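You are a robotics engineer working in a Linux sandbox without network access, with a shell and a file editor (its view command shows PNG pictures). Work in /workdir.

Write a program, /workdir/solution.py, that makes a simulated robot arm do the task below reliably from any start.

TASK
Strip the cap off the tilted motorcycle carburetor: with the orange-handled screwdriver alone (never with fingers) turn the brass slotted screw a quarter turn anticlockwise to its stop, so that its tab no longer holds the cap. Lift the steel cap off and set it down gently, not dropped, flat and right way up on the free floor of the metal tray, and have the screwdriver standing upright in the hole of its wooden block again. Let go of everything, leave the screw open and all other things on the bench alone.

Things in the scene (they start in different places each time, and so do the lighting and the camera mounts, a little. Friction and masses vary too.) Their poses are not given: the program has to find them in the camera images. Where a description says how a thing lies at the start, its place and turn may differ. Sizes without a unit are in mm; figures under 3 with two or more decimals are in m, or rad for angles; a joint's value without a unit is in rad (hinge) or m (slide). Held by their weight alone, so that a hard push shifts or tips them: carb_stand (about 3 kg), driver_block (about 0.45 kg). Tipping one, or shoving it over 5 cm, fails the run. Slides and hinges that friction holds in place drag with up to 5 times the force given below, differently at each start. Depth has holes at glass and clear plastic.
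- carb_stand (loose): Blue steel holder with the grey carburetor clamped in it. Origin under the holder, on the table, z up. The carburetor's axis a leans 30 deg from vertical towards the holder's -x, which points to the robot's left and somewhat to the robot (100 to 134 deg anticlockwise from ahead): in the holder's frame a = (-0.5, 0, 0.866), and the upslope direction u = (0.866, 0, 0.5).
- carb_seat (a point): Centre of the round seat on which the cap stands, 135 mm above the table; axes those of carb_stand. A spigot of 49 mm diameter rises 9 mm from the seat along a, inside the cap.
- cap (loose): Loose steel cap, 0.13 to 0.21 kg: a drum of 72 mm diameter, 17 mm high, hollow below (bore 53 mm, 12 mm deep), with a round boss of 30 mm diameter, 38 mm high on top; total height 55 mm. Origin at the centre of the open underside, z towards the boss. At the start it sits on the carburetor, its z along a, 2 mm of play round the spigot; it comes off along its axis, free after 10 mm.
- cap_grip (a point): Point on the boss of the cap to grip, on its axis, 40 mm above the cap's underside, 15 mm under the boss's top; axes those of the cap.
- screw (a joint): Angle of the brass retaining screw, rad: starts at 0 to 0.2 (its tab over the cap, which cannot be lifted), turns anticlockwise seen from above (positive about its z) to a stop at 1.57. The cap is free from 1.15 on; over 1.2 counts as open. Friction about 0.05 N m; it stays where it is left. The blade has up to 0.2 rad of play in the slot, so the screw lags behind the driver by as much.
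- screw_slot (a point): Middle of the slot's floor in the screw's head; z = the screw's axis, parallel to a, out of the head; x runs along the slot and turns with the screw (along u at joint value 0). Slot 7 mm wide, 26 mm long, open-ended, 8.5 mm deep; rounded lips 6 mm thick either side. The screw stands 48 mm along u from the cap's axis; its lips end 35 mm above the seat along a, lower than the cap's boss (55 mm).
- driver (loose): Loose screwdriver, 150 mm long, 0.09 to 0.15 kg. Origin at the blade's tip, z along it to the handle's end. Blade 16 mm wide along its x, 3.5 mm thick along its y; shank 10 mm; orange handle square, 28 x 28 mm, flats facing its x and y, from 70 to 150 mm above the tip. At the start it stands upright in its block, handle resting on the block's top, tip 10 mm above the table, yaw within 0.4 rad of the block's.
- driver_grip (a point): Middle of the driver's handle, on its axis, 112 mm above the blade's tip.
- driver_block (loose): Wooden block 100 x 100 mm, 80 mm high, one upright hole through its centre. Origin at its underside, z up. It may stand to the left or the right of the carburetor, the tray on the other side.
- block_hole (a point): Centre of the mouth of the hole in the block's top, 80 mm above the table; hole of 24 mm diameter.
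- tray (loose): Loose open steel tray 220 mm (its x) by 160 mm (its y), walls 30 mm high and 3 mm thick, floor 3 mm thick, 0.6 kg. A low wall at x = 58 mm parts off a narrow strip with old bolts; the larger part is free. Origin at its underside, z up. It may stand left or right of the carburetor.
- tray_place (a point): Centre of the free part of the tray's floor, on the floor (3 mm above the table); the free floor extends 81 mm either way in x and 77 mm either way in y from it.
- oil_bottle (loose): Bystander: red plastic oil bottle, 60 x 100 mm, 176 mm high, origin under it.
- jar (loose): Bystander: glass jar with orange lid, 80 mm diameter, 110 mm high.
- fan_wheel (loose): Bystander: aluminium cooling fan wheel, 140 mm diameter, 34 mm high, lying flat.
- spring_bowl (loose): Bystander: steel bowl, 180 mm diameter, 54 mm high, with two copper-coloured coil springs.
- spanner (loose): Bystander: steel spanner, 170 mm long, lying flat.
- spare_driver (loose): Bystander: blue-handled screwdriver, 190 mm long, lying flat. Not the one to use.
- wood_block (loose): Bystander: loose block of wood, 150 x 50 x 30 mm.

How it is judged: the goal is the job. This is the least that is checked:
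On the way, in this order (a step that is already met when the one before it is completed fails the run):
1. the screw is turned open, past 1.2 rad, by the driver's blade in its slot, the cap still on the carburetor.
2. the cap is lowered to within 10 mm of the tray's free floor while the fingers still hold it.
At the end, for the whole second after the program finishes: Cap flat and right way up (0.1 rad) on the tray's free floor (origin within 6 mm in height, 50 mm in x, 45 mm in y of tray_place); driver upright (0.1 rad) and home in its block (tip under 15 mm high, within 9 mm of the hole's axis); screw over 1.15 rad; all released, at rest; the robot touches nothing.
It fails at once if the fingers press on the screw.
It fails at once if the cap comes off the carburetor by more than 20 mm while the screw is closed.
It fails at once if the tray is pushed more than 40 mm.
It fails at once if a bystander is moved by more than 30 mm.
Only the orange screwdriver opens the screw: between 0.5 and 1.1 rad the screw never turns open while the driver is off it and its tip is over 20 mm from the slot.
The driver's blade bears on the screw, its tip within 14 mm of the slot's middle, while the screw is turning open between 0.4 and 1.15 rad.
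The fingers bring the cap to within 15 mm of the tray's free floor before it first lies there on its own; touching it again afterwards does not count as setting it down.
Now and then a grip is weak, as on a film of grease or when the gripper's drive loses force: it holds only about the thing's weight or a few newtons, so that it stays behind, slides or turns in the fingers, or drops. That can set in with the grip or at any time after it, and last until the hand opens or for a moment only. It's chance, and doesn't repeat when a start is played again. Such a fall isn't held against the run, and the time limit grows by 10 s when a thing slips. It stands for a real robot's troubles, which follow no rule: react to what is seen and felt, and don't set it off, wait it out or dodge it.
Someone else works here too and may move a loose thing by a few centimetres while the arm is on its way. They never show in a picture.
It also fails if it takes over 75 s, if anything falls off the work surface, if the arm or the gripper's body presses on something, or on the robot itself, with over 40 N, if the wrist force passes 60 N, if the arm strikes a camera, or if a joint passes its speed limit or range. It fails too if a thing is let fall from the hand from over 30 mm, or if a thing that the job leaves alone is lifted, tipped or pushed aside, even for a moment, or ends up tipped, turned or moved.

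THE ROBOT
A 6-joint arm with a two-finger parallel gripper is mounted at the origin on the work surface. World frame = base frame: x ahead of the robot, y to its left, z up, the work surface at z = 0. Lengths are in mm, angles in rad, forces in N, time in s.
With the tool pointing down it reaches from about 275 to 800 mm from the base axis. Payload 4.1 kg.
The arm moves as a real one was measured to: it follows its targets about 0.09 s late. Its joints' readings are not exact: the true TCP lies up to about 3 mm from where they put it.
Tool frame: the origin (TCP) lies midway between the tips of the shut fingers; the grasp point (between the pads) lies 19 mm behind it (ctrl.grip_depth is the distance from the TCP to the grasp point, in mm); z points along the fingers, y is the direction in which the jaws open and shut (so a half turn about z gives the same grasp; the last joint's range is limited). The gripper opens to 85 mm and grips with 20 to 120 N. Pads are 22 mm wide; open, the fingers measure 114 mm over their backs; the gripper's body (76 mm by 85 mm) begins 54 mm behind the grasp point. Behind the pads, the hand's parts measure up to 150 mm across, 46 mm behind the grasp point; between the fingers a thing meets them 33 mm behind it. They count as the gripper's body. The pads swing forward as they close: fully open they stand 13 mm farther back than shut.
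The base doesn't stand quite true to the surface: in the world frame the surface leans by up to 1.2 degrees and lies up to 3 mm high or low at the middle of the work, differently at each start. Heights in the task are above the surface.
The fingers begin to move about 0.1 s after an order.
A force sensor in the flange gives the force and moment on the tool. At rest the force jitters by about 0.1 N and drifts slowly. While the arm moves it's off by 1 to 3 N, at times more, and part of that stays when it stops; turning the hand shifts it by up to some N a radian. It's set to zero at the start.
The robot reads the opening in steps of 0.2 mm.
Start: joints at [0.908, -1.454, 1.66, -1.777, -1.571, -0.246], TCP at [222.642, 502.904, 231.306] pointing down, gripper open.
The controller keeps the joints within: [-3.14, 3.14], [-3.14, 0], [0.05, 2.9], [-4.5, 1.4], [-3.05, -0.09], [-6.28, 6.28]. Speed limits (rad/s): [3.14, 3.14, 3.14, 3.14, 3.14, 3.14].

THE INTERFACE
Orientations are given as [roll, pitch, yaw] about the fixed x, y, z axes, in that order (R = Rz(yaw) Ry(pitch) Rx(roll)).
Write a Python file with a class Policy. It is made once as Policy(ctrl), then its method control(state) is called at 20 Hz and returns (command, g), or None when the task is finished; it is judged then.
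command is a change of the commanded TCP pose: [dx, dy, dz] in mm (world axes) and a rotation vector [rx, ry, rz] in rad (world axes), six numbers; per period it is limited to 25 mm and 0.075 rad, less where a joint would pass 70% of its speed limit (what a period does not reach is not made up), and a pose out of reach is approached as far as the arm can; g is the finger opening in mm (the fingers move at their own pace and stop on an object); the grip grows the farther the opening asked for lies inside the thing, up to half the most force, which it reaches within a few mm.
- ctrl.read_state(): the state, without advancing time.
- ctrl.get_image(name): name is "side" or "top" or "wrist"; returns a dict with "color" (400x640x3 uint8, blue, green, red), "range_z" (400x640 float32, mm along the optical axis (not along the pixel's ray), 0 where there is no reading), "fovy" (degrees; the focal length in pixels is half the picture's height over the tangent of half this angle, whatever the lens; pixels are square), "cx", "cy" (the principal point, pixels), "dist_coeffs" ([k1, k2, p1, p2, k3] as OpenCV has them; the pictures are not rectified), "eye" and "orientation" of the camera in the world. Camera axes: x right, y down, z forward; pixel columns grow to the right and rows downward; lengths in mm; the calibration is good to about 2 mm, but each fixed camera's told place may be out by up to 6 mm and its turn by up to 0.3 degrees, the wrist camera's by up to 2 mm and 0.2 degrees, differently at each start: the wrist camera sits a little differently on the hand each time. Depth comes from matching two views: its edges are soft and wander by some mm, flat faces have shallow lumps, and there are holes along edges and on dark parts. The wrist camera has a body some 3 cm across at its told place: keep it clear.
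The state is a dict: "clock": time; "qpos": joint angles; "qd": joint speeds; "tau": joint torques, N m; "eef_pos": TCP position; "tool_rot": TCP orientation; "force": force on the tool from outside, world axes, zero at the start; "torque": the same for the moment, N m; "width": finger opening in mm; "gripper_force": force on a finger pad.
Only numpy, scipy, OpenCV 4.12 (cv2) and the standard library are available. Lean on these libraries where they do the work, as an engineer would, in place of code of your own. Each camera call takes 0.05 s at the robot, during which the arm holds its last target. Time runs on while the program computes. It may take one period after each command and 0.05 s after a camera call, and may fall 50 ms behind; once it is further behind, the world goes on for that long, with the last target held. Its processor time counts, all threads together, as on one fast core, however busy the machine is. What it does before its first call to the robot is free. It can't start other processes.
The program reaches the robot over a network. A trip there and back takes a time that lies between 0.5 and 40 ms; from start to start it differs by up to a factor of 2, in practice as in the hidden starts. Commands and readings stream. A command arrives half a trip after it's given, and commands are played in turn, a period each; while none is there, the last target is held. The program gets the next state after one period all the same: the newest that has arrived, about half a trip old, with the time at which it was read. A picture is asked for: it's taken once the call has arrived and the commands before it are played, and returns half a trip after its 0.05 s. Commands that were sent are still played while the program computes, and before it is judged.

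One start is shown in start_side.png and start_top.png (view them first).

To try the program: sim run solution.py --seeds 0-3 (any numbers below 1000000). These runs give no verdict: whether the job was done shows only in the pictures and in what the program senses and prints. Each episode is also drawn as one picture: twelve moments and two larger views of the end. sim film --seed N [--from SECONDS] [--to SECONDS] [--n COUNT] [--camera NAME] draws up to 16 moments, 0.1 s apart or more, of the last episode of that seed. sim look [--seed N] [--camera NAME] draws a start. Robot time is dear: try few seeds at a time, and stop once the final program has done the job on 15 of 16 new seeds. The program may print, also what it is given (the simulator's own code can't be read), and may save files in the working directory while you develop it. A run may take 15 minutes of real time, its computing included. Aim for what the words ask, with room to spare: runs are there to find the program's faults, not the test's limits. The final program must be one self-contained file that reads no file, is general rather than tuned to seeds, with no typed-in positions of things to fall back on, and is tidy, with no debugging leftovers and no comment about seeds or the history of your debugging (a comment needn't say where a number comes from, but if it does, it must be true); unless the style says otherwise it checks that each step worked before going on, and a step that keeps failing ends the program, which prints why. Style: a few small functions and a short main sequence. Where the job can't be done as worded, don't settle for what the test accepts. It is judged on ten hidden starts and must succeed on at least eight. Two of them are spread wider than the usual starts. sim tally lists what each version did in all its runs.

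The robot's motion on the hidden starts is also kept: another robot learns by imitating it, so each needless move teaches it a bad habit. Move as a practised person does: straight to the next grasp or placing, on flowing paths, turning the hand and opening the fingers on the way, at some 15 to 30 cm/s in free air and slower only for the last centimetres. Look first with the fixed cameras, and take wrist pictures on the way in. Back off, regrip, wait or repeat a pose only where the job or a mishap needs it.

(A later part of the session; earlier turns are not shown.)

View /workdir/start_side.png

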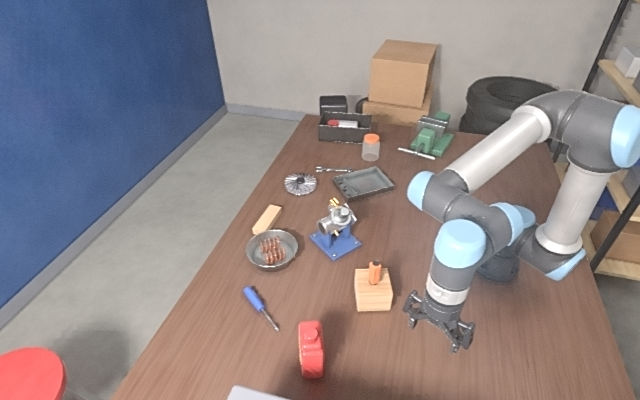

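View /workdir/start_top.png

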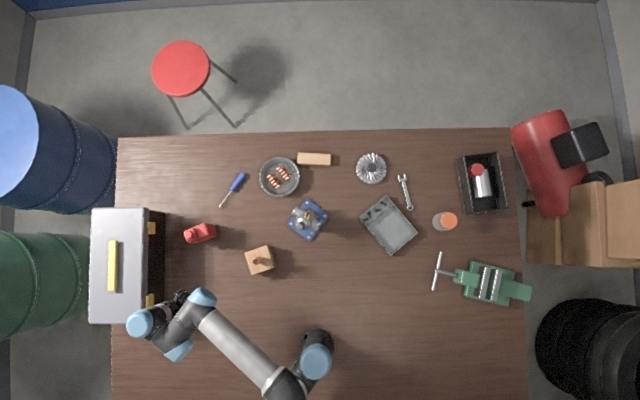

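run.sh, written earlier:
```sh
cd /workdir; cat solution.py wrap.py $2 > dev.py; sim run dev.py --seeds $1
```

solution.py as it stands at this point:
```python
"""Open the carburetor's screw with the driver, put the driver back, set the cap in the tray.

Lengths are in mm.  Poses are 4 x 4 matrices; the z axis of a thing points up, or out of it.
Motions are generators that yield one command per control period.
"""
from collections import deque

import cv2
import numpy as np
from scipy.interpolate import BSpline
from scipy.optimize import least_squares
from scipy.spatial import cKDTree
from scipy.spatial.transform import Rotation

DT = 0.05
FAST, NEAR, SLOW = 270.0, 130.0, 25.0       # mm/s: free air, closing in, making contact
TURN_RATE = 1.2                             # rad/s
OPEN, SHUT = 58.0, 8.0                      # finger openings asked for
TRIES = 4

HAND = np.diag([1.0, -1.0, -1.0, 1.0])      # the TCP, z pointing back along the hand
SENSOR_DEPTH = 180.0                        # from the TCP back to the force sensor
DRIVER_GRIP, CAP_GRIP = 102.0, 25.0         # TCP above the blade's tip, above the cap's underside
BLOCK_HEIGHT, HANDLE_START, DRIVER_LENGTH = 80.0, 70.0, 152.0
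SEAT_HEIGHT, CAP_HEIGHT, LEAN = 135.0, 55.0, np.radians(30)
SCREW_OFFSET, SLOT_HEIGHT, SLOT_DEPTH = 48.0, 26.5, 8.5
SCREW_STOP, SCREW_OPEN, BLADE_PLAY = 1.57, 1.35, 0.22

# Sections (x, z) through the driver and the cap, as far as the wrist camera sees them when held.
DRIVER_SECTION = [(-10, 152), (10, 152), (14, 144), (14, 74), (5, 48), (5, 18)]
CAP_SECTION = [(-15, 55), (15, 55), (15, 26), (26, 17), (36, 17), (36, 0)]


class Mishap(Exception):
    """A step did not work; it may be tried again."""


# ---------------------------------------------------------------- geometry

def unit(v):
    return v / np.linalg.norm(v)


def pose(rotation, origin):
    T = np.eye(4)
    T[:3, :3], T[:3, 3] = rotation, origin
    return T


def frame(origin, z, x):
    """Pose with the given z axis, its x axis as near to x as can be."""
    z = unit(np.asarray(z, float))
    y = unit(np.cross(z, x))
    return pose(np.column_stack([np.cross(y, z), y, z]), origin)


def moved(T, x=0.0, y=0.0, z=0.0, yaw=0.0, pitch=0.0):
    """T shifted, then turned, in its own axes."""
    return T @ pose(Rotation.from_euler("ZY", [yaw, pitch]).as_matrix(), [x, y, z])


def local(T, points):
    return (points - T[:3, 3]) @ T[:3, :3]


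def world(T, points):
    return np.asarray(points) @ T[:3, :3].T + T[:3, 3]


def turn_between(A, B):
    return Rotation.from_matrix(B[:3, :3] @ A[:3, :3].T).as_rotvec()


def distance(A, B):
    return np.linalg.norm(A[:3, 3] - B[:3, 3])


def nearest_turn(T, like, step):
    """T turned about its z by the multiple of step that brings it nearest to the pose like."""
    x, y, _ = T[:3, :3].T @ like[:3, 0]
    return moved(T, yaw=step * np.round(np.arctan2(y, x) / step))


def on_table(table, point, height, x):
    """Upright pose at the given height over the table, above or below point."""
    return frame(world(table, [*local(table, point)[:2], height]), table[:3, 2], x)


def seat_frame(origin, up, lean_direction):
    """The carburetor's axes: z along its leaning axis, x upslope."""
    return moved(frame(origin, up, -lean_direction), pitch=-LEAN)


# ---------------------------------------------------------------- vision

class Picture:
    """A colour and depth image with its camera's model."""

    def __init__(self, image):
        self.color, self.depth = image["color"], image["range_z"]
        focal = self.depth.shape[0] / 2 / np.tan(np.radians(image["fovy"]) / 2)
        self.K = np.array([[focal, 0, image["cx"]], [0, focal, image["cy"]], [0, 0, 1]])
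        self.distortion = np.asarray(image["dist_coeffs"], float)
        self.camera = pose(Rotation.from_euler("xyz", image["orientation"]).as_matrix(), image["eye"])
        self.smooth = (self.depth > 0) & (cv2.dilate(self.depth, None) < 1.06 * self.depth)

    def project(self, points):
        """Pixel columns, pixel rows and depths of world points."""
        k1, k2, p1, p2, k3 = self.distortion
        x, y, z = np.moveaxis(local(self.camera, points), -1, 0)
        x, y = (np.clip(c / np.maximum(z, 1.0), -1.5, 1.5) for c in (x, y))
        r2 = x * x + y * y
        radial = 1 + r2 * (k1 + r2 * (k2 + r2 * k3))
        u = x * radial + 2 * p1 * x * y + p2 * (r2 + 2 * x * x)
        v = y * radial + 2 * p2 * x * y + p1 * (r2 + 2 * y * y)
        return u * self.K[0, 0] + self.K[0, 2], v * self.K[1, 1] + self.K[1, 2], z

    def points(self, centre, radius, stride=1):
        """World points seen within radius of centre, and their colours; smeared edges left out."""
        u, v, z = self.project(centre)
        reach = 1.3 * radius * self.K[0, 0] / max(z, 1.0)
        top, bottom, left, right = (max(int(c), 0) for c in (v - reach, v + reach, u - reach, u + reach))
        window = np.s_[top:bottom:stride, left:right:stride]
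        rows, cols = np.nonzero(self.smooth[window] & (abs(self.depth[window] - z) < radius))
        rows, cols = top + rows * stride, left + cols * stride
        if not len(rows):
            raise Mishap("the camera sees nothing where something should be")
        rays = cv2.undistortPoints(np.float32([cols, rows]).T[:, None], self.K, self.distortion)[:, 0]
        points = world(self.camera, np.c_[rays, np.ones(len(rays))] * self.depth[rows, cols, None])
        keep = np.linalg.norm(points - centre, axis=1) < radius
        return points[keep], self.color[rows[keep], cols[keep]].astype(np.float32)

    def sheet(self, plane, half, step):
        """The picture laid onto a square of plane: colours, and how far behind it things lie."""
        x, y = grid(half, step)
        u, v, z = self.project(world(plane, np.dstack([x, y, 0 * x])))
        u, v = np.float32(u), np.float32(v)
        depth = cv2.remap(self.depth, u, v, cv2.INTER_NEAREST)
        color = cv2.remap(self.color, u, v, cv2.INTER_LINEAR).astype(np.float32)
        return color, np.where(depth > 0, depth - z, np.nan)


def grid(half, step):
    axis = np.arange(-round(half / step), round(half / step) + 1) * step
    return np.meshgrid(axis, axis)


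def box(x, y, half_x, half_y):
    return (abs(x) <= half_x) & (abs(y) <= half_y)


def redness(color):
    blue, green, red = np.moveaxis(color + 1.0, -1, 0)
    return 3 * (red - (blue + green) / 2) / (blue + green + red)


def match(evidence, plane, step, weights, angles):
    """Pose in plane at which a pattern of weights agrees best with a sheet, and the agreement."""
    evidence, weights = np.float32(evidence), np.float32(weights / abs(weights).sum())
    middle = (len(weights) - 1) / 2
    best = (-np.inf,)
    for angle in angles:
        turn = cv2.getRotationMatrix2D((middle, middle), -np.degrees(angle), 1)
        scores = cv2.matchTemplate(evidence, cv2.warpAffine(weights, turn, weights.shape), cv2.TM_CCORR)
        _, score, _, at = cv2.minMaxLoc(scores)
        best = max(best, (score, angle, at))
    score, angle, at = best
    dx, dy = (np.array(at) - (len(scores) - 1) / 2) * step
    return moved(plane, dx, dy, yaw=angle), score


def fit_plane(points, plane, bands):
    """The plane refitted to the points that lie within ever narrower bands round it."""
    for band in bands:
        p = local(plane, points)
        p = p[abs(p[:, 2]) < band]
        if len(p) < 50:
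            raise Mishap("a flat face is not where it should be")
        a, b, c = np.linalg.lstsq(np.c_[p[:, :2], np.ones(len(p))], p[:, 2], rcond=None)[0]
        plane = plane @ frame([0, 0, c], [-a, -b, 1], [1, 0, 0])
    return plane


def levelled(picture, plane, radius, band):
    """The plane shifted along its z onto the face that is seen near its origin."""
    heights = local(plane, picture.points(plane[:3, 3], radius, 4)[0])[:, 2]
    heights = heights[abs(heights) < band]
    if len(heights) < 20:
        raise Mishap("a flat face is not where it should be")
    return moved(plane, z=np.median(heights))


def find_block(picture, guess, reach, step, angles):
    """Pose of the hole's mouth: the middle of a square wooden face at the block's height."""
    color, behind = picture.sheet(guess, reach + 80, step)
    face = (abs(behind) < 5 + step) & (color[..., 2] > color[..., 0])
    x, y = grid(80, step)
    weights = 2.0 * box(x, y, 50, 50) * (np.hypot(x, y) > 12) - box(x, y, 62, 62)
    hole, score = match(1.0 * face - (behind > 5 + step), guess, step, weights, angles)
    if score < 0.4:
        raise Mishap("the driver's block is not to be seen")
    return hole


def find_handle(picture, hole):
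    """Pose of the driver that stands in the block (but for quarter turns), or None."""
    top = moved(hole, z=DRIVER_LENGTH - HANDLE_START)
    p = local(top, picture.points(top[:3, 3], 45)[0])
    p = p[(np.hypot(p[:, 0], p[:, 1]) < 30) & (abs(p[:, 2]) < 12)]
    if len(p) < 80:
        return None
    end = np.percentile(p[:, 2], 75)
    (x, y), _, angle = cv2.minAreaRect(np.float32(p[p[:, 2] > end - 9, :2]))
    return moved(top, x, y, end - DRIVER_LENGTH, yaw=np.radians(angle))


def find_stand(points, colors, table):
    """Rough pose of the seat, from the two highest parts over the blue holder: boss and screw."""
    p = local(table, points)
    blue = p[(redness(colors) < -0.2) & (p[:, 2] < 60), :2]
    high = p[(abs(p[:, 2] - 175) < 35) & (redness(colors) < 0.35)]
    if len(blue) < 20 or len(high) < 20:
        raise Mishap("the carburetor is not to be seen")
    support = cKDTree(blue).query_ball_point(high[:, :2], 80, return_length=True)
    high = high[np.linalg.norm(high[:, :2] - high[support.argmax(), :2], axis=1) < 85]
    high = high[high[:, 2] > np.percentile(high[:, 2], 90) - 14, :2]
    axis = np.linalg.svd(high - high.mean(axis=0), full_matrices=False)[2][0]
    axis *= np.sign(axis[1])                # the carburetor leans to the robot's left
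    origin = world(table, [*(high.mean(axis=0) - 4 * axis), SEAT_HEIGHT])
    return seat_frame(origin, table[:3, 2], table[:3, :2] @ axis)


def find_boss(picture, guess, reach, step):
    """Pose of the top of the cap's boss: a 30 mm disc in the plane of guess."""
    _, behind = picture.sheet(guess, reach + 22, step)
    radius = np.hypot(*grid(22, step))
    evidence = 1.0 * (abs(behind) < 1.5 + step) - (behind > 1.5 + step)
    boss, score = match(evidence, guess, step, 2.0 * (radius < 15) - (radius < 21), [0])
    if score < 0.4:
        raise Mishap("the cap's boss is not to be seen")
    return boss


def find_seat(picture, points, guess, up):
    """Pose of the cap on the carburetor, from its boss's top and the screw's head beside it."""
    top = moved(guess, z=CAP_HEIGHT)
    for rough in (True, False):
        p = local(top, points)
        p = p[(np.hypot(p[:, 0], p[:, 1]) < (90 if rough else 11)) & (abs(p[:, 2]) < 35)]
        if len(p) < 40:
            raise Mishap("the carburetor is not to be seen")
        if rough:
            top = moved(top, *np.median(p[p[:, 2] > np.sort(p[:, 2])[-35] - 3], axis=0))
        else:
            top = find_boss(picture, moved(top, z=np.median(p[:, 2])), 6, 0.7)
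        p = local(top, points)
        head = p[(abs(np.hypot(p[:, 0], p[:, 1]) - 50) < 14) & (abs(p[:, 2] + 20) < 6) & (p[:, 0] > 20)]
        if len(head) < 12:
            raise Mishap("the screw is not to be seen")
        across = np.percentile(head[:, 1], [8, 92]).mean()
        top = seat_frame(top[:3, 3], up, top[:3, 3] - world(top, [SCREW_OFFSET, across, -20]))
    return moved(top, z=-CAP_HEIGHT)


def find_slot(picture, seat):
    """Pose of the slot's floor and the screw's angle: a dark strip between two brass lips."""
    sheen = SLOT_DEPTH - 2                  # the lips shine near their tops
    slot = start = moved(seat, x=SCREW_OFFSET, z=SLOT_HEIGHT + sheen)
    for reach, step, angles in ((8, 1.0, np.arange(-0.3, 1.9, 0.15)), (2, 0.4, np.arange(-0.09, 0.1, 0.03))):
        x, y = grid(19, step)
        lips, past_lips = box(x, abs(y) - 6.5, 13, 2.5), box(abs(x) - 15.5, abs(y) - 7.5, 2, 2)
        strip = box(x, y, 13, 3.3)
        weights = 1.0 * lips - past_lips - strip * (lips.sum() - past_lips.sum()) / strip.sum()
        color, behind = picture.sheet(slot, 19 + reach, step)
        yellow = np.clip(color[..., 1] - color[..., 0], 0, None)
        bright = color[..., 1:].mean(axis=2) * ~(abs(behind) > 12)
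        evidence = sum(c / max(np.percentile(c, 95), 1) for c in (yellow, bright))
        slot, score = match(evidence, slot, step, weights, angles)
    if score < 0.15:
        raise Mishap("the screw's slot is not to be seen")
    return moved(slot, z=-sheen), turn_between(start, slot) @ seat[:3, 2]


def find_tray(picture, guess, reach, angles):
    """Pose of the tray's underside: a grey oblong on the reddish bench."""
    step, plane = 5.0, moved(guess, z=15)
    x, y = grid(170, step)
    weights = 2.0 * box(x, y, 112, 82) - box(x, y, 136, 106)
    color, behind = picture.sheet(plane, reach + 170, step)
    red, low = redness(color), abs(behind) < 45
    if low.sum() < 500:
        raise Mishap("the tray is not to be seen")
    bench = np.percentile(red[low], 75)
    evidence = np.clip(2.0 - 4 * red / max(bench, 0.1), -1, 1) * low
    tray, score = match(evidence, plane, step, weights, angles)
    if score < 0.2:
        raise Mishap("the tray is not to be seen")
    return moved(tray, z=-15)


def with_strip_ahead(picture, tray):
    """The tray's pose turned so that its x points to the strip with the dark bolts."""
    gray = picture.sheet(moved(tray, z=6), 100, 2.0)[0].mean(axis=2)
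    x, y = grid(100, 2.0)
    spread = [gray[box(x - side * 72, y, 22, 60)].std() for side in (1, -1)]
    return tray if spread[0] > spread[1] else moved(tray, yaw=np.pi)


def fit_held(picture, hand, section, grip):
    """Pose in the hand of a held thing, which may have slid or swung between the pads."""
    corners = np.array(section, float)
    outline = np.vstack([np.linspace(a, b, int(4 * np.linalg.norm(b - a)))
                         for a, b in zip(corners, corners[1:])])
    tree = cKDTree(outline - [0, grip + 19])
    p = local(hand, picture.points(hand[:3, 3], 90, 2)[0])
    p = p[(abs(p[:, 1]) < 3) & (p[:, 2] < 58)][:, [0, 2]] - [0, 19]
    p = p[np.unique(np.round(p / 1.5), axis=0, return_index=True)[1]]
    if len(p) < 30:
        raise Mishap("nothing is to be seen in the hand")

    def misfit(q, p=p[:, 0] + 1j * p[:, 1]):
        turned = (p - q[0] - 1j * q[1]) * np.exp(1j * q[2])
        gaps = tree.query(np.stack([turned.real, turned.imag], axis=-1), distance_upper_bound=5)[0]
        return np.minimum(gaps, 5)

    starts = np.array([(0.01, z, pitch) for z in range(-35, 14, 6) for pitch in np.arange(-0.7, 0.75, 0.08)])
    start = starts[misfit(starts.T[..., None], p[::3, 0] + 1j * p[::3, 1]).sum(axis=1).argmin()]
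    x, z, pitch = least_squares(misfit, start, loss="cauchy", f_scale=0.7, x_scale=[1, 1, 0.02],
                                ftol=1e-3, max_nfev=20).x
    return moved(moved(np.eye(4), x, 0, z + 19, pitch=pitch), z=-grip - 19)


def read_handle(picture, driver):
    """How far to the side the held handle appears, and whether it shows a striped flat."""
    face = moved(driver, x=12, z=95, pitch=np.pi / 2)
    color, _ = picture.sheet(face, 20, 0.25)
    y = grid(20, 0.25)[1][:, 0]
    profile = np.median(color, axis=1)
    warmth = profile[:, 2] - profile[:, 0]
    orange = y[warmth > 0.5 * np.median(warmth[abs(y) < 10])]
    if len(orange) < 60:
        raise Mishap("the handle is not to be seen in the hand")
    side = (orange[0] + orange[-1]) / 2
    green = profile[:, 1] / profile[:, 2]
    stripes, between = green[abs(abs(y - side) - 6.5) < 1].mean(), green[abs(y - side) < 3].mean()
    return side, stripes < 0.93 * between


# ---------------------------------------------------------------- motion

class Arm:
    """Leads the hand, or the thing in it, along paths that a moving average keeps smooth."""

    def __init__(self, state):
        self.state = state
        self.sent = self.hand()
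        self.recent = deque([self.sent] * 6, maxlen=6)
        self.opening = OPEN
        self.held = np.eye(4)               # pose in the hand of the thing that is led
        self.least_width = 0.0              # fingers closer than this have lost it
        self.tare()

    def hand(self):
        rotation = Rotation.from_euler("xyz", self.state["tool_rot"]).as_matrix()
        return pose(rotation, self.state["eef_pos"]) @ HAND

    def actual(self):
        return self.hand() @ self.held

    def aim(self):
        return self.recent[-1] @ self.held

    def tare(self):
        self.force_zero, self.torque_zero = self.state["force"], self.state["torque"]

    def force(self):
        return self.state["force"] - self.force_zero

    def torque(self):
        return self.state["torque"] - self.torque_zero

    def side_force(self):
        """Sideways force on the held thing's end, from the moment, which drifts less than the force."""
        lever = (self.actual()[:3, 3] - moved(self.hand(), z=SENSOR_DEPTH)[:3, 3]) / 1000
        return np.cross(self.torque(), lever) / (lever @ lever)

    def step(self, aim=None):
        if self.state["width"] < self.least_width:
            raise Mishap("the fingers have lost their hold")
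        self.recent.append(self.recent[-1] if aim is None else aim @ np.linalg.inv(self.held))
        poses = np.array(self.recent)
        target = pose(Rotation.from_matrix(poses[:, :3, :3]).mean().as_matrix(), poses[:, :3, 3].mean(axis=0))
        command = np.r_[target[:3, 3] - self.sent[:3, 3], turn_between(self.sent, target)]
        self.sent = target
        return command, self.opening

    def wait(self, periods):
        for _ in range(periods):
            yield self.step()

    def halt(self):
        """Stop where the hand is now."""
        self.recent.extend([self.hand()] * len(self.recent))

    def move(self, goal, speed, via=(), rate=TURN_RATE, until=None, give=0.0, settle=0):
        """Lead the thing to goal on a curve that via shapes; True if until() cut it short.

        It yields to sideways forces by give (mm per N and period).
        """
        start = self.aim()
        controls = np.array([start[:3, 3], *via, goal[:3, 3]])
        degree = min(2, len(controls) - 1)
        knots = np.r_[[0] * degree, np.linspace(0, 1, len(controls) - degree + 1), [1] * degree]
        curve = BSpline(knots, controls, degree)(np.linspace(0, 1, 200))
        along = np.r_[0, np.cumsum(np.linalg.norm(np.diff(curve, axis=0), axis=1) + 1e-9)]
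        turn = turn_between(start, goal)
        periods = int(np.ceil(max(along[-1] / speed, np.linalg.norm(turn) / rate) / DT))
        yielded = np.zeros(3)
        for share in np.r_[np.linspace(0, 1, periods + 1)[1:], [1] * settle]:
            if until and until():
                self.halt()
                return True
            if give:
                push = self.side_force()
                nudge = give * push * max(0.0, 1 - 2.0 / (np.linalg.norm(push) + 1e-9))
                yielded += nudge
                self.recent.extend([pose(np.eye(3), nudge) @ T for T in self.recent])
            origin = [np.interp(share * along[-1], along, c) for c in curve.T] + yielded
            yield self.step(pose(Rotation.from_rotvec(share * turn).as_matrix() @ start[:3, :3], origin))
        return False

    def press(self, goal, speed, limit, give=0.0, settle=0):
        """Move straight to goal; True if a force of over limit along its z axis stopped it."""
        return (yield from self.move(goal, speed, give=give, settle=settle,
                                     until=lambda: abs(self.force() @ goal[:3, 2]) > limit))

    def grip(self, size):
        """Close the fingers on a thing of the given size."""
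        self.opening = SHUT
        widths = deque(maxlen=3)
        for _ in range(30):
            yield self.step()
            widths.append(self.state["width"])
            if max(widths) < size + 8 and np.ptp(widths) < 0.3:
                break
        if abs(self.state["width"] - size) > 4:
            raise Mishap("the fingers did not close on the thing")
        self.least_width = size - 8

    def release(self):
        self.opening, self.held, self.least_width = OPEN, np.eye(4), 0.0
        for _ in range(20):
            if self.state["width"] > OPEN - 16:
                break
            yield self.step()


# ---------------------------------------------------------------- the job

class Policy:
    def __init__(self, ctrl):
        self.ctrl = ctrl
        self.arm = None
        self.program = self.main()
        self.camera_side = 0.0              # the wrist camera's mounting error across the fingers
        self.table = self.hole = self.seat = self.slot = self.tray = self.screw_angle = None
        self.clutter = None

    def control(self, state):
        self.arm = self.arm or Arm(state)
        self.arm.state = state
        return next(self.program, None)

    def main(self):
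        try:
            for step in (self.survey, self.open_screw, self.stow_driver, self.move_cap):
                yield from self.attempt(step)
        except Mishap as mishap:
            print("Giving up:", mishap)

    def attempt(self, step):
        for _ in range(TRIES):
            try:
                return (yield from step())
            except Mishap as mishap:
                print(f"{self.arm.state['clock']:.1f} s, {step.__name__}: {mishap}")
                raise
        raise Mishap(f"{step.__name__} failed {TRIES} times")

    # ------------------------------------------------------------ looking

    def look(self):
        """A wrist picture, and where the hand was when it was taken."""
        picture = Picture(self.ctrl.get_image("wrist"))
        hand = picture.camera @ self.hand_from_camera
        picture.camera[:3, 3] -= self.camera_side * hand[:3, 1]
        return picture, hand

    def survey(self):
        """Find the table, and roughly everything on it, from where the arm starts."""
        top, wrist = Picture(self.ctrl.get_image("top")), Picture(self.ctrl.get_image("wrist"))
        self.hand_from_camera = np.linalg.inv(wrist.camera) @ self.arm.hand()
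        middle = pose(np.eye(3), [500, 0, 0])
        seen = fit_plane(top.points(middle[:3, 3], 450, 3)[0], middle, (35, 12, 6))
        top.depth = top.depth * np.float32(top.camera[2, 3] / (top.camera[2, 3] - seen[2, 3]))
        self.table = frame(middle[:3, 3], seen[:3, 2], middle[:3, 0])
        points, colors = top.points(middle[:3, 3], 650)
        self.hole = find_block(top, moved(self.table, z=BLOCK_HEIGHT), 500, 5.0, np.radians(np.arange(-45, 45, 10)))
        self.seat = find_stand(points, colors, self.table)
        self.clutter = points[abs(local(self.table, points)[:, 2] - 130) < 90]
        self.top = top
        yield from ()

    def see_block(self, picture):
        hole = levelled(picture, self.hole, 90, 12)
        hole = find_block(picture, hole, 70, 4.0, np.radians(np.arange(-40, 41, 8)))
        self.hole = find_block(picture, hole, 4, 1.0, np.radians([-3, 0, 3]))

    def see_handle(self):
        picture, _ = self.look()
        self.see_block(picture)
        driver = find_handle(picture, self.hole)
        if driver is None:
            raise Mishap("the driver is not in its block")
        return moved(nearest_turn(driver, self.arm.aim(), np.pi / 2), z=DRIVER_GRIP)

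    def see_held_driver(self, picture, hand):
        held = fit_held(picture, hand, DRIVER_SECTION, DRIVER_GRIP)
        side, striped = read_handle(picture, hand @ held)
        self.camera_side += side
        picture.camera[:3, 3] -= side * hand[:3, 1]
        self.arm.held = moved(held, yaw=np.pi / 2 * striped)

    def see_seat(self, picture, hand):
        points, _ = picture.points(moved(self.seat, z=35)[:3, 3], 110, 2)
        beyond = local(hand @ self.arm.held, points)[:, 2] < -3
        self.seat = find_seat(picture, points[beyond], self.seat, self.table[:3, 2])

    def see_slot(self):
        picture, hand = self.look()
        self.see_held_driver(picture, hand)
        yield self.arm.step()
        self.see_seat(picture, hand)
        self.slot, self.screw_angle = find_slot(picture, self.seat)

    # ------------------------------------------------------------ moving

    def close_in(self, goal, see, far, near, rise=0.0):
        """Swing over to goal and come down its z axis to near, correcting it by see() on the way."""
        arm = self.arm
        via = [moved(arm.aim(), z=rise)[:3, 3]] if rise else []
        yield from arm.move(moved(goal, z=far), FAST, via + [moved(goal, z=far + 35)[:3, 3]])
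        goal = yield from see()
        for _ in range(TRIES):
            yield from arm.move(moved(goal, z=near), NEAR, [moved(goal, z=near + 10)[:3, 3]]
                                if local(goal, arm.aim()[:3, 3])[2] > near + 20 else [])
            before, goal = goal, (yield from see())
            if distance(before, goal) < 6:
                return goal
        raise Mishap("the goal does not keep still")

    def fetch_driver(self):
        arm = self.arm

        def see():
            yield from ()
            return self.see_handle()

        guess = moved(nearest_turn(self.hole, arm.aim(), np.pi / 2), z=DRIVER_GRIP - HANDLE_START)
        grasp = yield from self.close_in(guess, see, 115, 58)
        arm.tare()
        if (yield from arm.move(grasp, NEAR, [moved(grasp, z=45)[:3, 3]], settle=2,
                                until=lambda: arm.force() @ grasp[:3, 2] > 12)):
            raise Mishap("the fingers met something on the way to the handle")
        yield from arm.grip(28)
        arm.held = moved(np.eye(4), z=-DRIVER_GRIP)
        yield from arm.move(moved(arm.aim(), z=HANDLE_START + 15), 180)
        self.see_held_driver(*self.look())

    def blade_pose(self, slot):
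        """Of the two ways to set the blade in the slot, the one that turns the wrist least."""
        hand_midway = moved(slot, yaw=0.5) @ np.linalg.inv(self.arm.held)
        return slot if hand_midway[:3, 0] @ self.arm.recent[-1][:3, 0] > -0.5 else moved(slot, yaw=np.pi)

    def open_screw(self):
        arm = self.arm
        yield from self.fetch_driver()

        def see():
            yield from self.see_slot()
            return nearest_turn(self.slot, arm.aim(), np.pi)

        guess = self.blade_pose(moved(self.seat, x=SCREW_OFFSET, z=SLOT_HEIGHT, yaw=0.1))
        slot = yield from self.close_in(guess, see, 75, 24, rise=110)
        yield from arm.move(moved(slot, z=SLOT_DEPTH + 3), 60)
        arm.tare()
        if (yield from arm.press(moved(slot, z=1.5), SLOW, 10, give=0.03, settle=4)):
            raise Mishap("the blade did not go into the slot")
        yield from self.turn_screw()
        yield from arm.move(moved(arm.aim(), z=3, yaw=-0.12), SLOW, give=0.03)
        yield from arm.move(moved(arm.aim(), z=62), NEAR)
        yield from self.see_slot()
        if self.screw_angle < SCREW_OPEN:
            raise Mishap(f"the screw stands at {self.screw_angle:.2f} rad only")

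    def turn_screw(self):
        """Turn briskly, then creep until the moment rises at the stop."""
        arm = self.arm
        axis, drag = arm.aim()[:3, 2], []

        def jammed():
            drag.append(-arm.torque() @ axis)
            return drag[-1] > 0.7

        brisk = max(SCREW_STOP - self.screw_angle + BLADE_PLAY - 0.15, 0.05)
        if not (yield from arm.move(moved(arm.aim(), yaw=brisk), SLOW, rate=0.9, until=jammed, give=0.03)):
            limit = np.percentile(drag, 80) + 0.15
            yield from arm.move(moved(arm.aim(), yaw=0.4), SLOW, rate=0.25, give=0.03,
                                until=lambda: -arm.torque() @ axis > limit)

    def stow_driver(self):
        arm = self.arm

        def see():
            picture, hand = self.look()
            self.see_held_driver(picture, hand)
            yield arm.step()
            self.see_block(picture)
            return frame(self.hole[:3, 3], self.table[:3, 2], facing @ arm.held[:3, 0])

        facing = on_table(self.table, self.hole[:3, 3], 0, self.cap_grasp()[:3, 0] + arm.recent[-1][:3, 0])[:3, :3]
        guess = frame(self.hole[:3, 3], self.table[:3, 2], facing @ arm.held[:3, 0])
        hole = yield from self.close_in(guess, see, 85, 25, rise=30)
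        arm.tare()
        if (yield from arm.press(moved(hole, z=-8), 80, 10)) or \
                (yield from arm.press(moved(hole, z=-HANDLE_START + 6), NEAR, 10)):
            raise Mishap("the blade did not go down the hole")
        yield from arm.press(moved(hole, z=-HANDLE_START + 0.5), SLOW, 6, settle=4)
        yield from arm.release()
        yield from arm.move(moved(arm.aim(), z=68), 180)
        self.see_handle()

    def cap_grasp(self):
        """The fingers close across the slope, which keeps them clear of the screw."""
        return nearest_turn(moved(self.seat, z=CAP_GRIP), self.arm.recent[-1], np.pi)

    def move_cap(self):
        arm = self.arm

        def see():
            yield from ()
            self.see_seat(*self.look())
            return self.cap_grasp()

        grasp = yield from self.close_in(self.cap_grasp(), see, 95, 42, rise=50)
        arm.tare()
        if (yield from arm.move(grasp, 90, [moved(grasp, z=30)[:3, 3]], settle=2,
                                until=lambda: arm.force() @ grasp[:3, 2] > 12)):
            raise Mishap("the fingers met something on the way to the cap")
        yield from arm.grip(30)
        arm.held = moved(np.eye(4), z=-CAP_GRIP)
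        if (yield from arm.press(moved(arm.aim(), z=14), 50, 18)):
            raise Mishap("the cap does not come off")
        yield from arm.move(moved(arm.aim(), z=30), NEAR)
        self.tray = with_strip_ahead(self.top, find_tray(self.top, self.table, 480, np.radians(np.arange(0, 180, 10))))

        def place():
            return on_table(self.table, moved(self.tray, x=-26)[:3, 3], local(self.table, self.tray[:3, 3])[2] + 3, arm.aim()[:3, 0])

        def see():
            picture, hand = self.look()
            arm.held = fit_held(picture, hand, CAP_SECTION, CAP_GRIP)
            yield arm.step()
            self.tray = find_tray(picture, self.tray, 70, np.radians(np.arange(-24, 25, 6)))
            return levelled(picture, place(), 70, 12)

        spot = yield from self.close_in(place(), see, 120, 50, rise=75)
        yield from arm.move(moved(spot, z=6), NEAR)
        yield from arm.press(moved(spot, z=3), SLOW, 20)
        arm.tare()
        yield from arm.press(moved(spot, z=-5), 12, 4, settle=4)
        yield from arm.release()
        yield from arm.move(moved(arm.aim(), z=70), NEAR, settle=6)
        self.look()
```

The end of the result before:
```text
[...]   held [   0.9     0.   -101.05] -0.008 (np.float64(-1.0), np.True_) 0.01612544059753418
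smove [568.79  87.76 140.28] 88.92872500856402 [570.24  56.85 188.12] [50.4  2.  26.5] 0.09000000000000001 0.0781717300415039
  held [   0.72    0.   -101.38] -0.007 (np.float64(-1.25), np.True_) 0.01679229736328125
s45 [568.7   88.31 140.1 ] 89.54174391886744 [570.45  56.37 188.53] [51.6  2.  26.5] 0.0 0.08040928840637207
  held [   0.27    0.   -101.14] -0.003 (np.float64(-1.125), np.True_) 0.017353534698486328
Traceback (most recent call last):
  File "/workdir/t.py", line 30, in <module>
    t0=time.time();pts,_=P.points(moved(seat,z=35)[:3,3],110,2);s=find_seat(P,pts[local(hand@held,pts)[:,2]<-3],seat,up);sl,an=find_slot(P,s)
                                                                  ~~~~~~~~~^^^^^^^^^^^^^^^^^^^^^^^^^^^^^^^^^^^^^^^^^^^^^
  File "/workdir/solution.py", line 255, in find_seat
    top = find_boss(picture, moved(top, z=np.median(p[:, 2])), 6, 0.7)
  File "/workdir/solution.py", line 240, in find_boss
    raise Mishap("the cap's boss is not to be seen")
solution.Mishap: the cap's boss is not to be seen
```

```bash
cd /workdir; python3 - <<'E'
s=open('solution.py').read()
s=s.replace('''        beyond = local(hand @ self.arm.held, points)[:, 2] < -3
        self.seat = find_seat(picture, points[beyond], self.seat, self.table[:3, 2])
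''','''        p = local(hand @ self.arm.held, points)
        own = (p[:, 2] > -self.arm.held[2, 3] - 3) | (p[:, 2] > -3) & (np.hypot(p[:, 0], p[:, 1]) < 25)
        self.seat = find_seat(picture, points[~own], self.seat, self.table[:3, 2])
''')
s=s.replace("picture.points(hand[:3, 3], 90, 2)","picture.points(hand[:3, 3], 90, 2)").replace("np.round(p / 1.5)","np.round(p)").replace("p[::3, 0] + 1j * p[::3, 1]","p[::5, 0] + 1j * p[::5, 1]")
open('solution.py','w').write(s)
E
bash run.sh 0-2
```

```text
seed 0: ran (15.88 s)
  peaks (forces smoothed over 0.04 s; joint_speed as a share of its limit): {'wrist_N': 7.98, 'joint_speed': 0.43}
  printed:
    14.6 s, open_screw: the cap's boss is not to be seen
    Giving up: the cap's boss is not to be seen
    log 152071 screw 0.0 side -0.88
seed 1: ran (7.15 s)
  peaks (forces smoothed over 0.04 s; joint_speed as a share of its limit): {'wrist_N': 3.39, 'joint_speed': 0.37}
  printed:
    5.8 s, open_screw: the cap's boss is not to be seen
    Giving up: the cap's boss is not to be seen
    log 154199 screw None side 0.75
seed 2: ran (26.73 s)
  peaks (forces smoothed over 0.04 s; joint_speed as a share of its limit): {'wrist_N': 22.07, 'joint_speed': 0.3}
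  printed:
    log 154342 screw 1.5900000000000005 side 2.75
seed 0 drawn, picture: /workdir/pics/film_13_0.png
seed 1 drawn, picture: /workdir/pics/film_13_1.png
seed 2 drawn, picture: /workdir/pics/film_13_2.png
3 run
```

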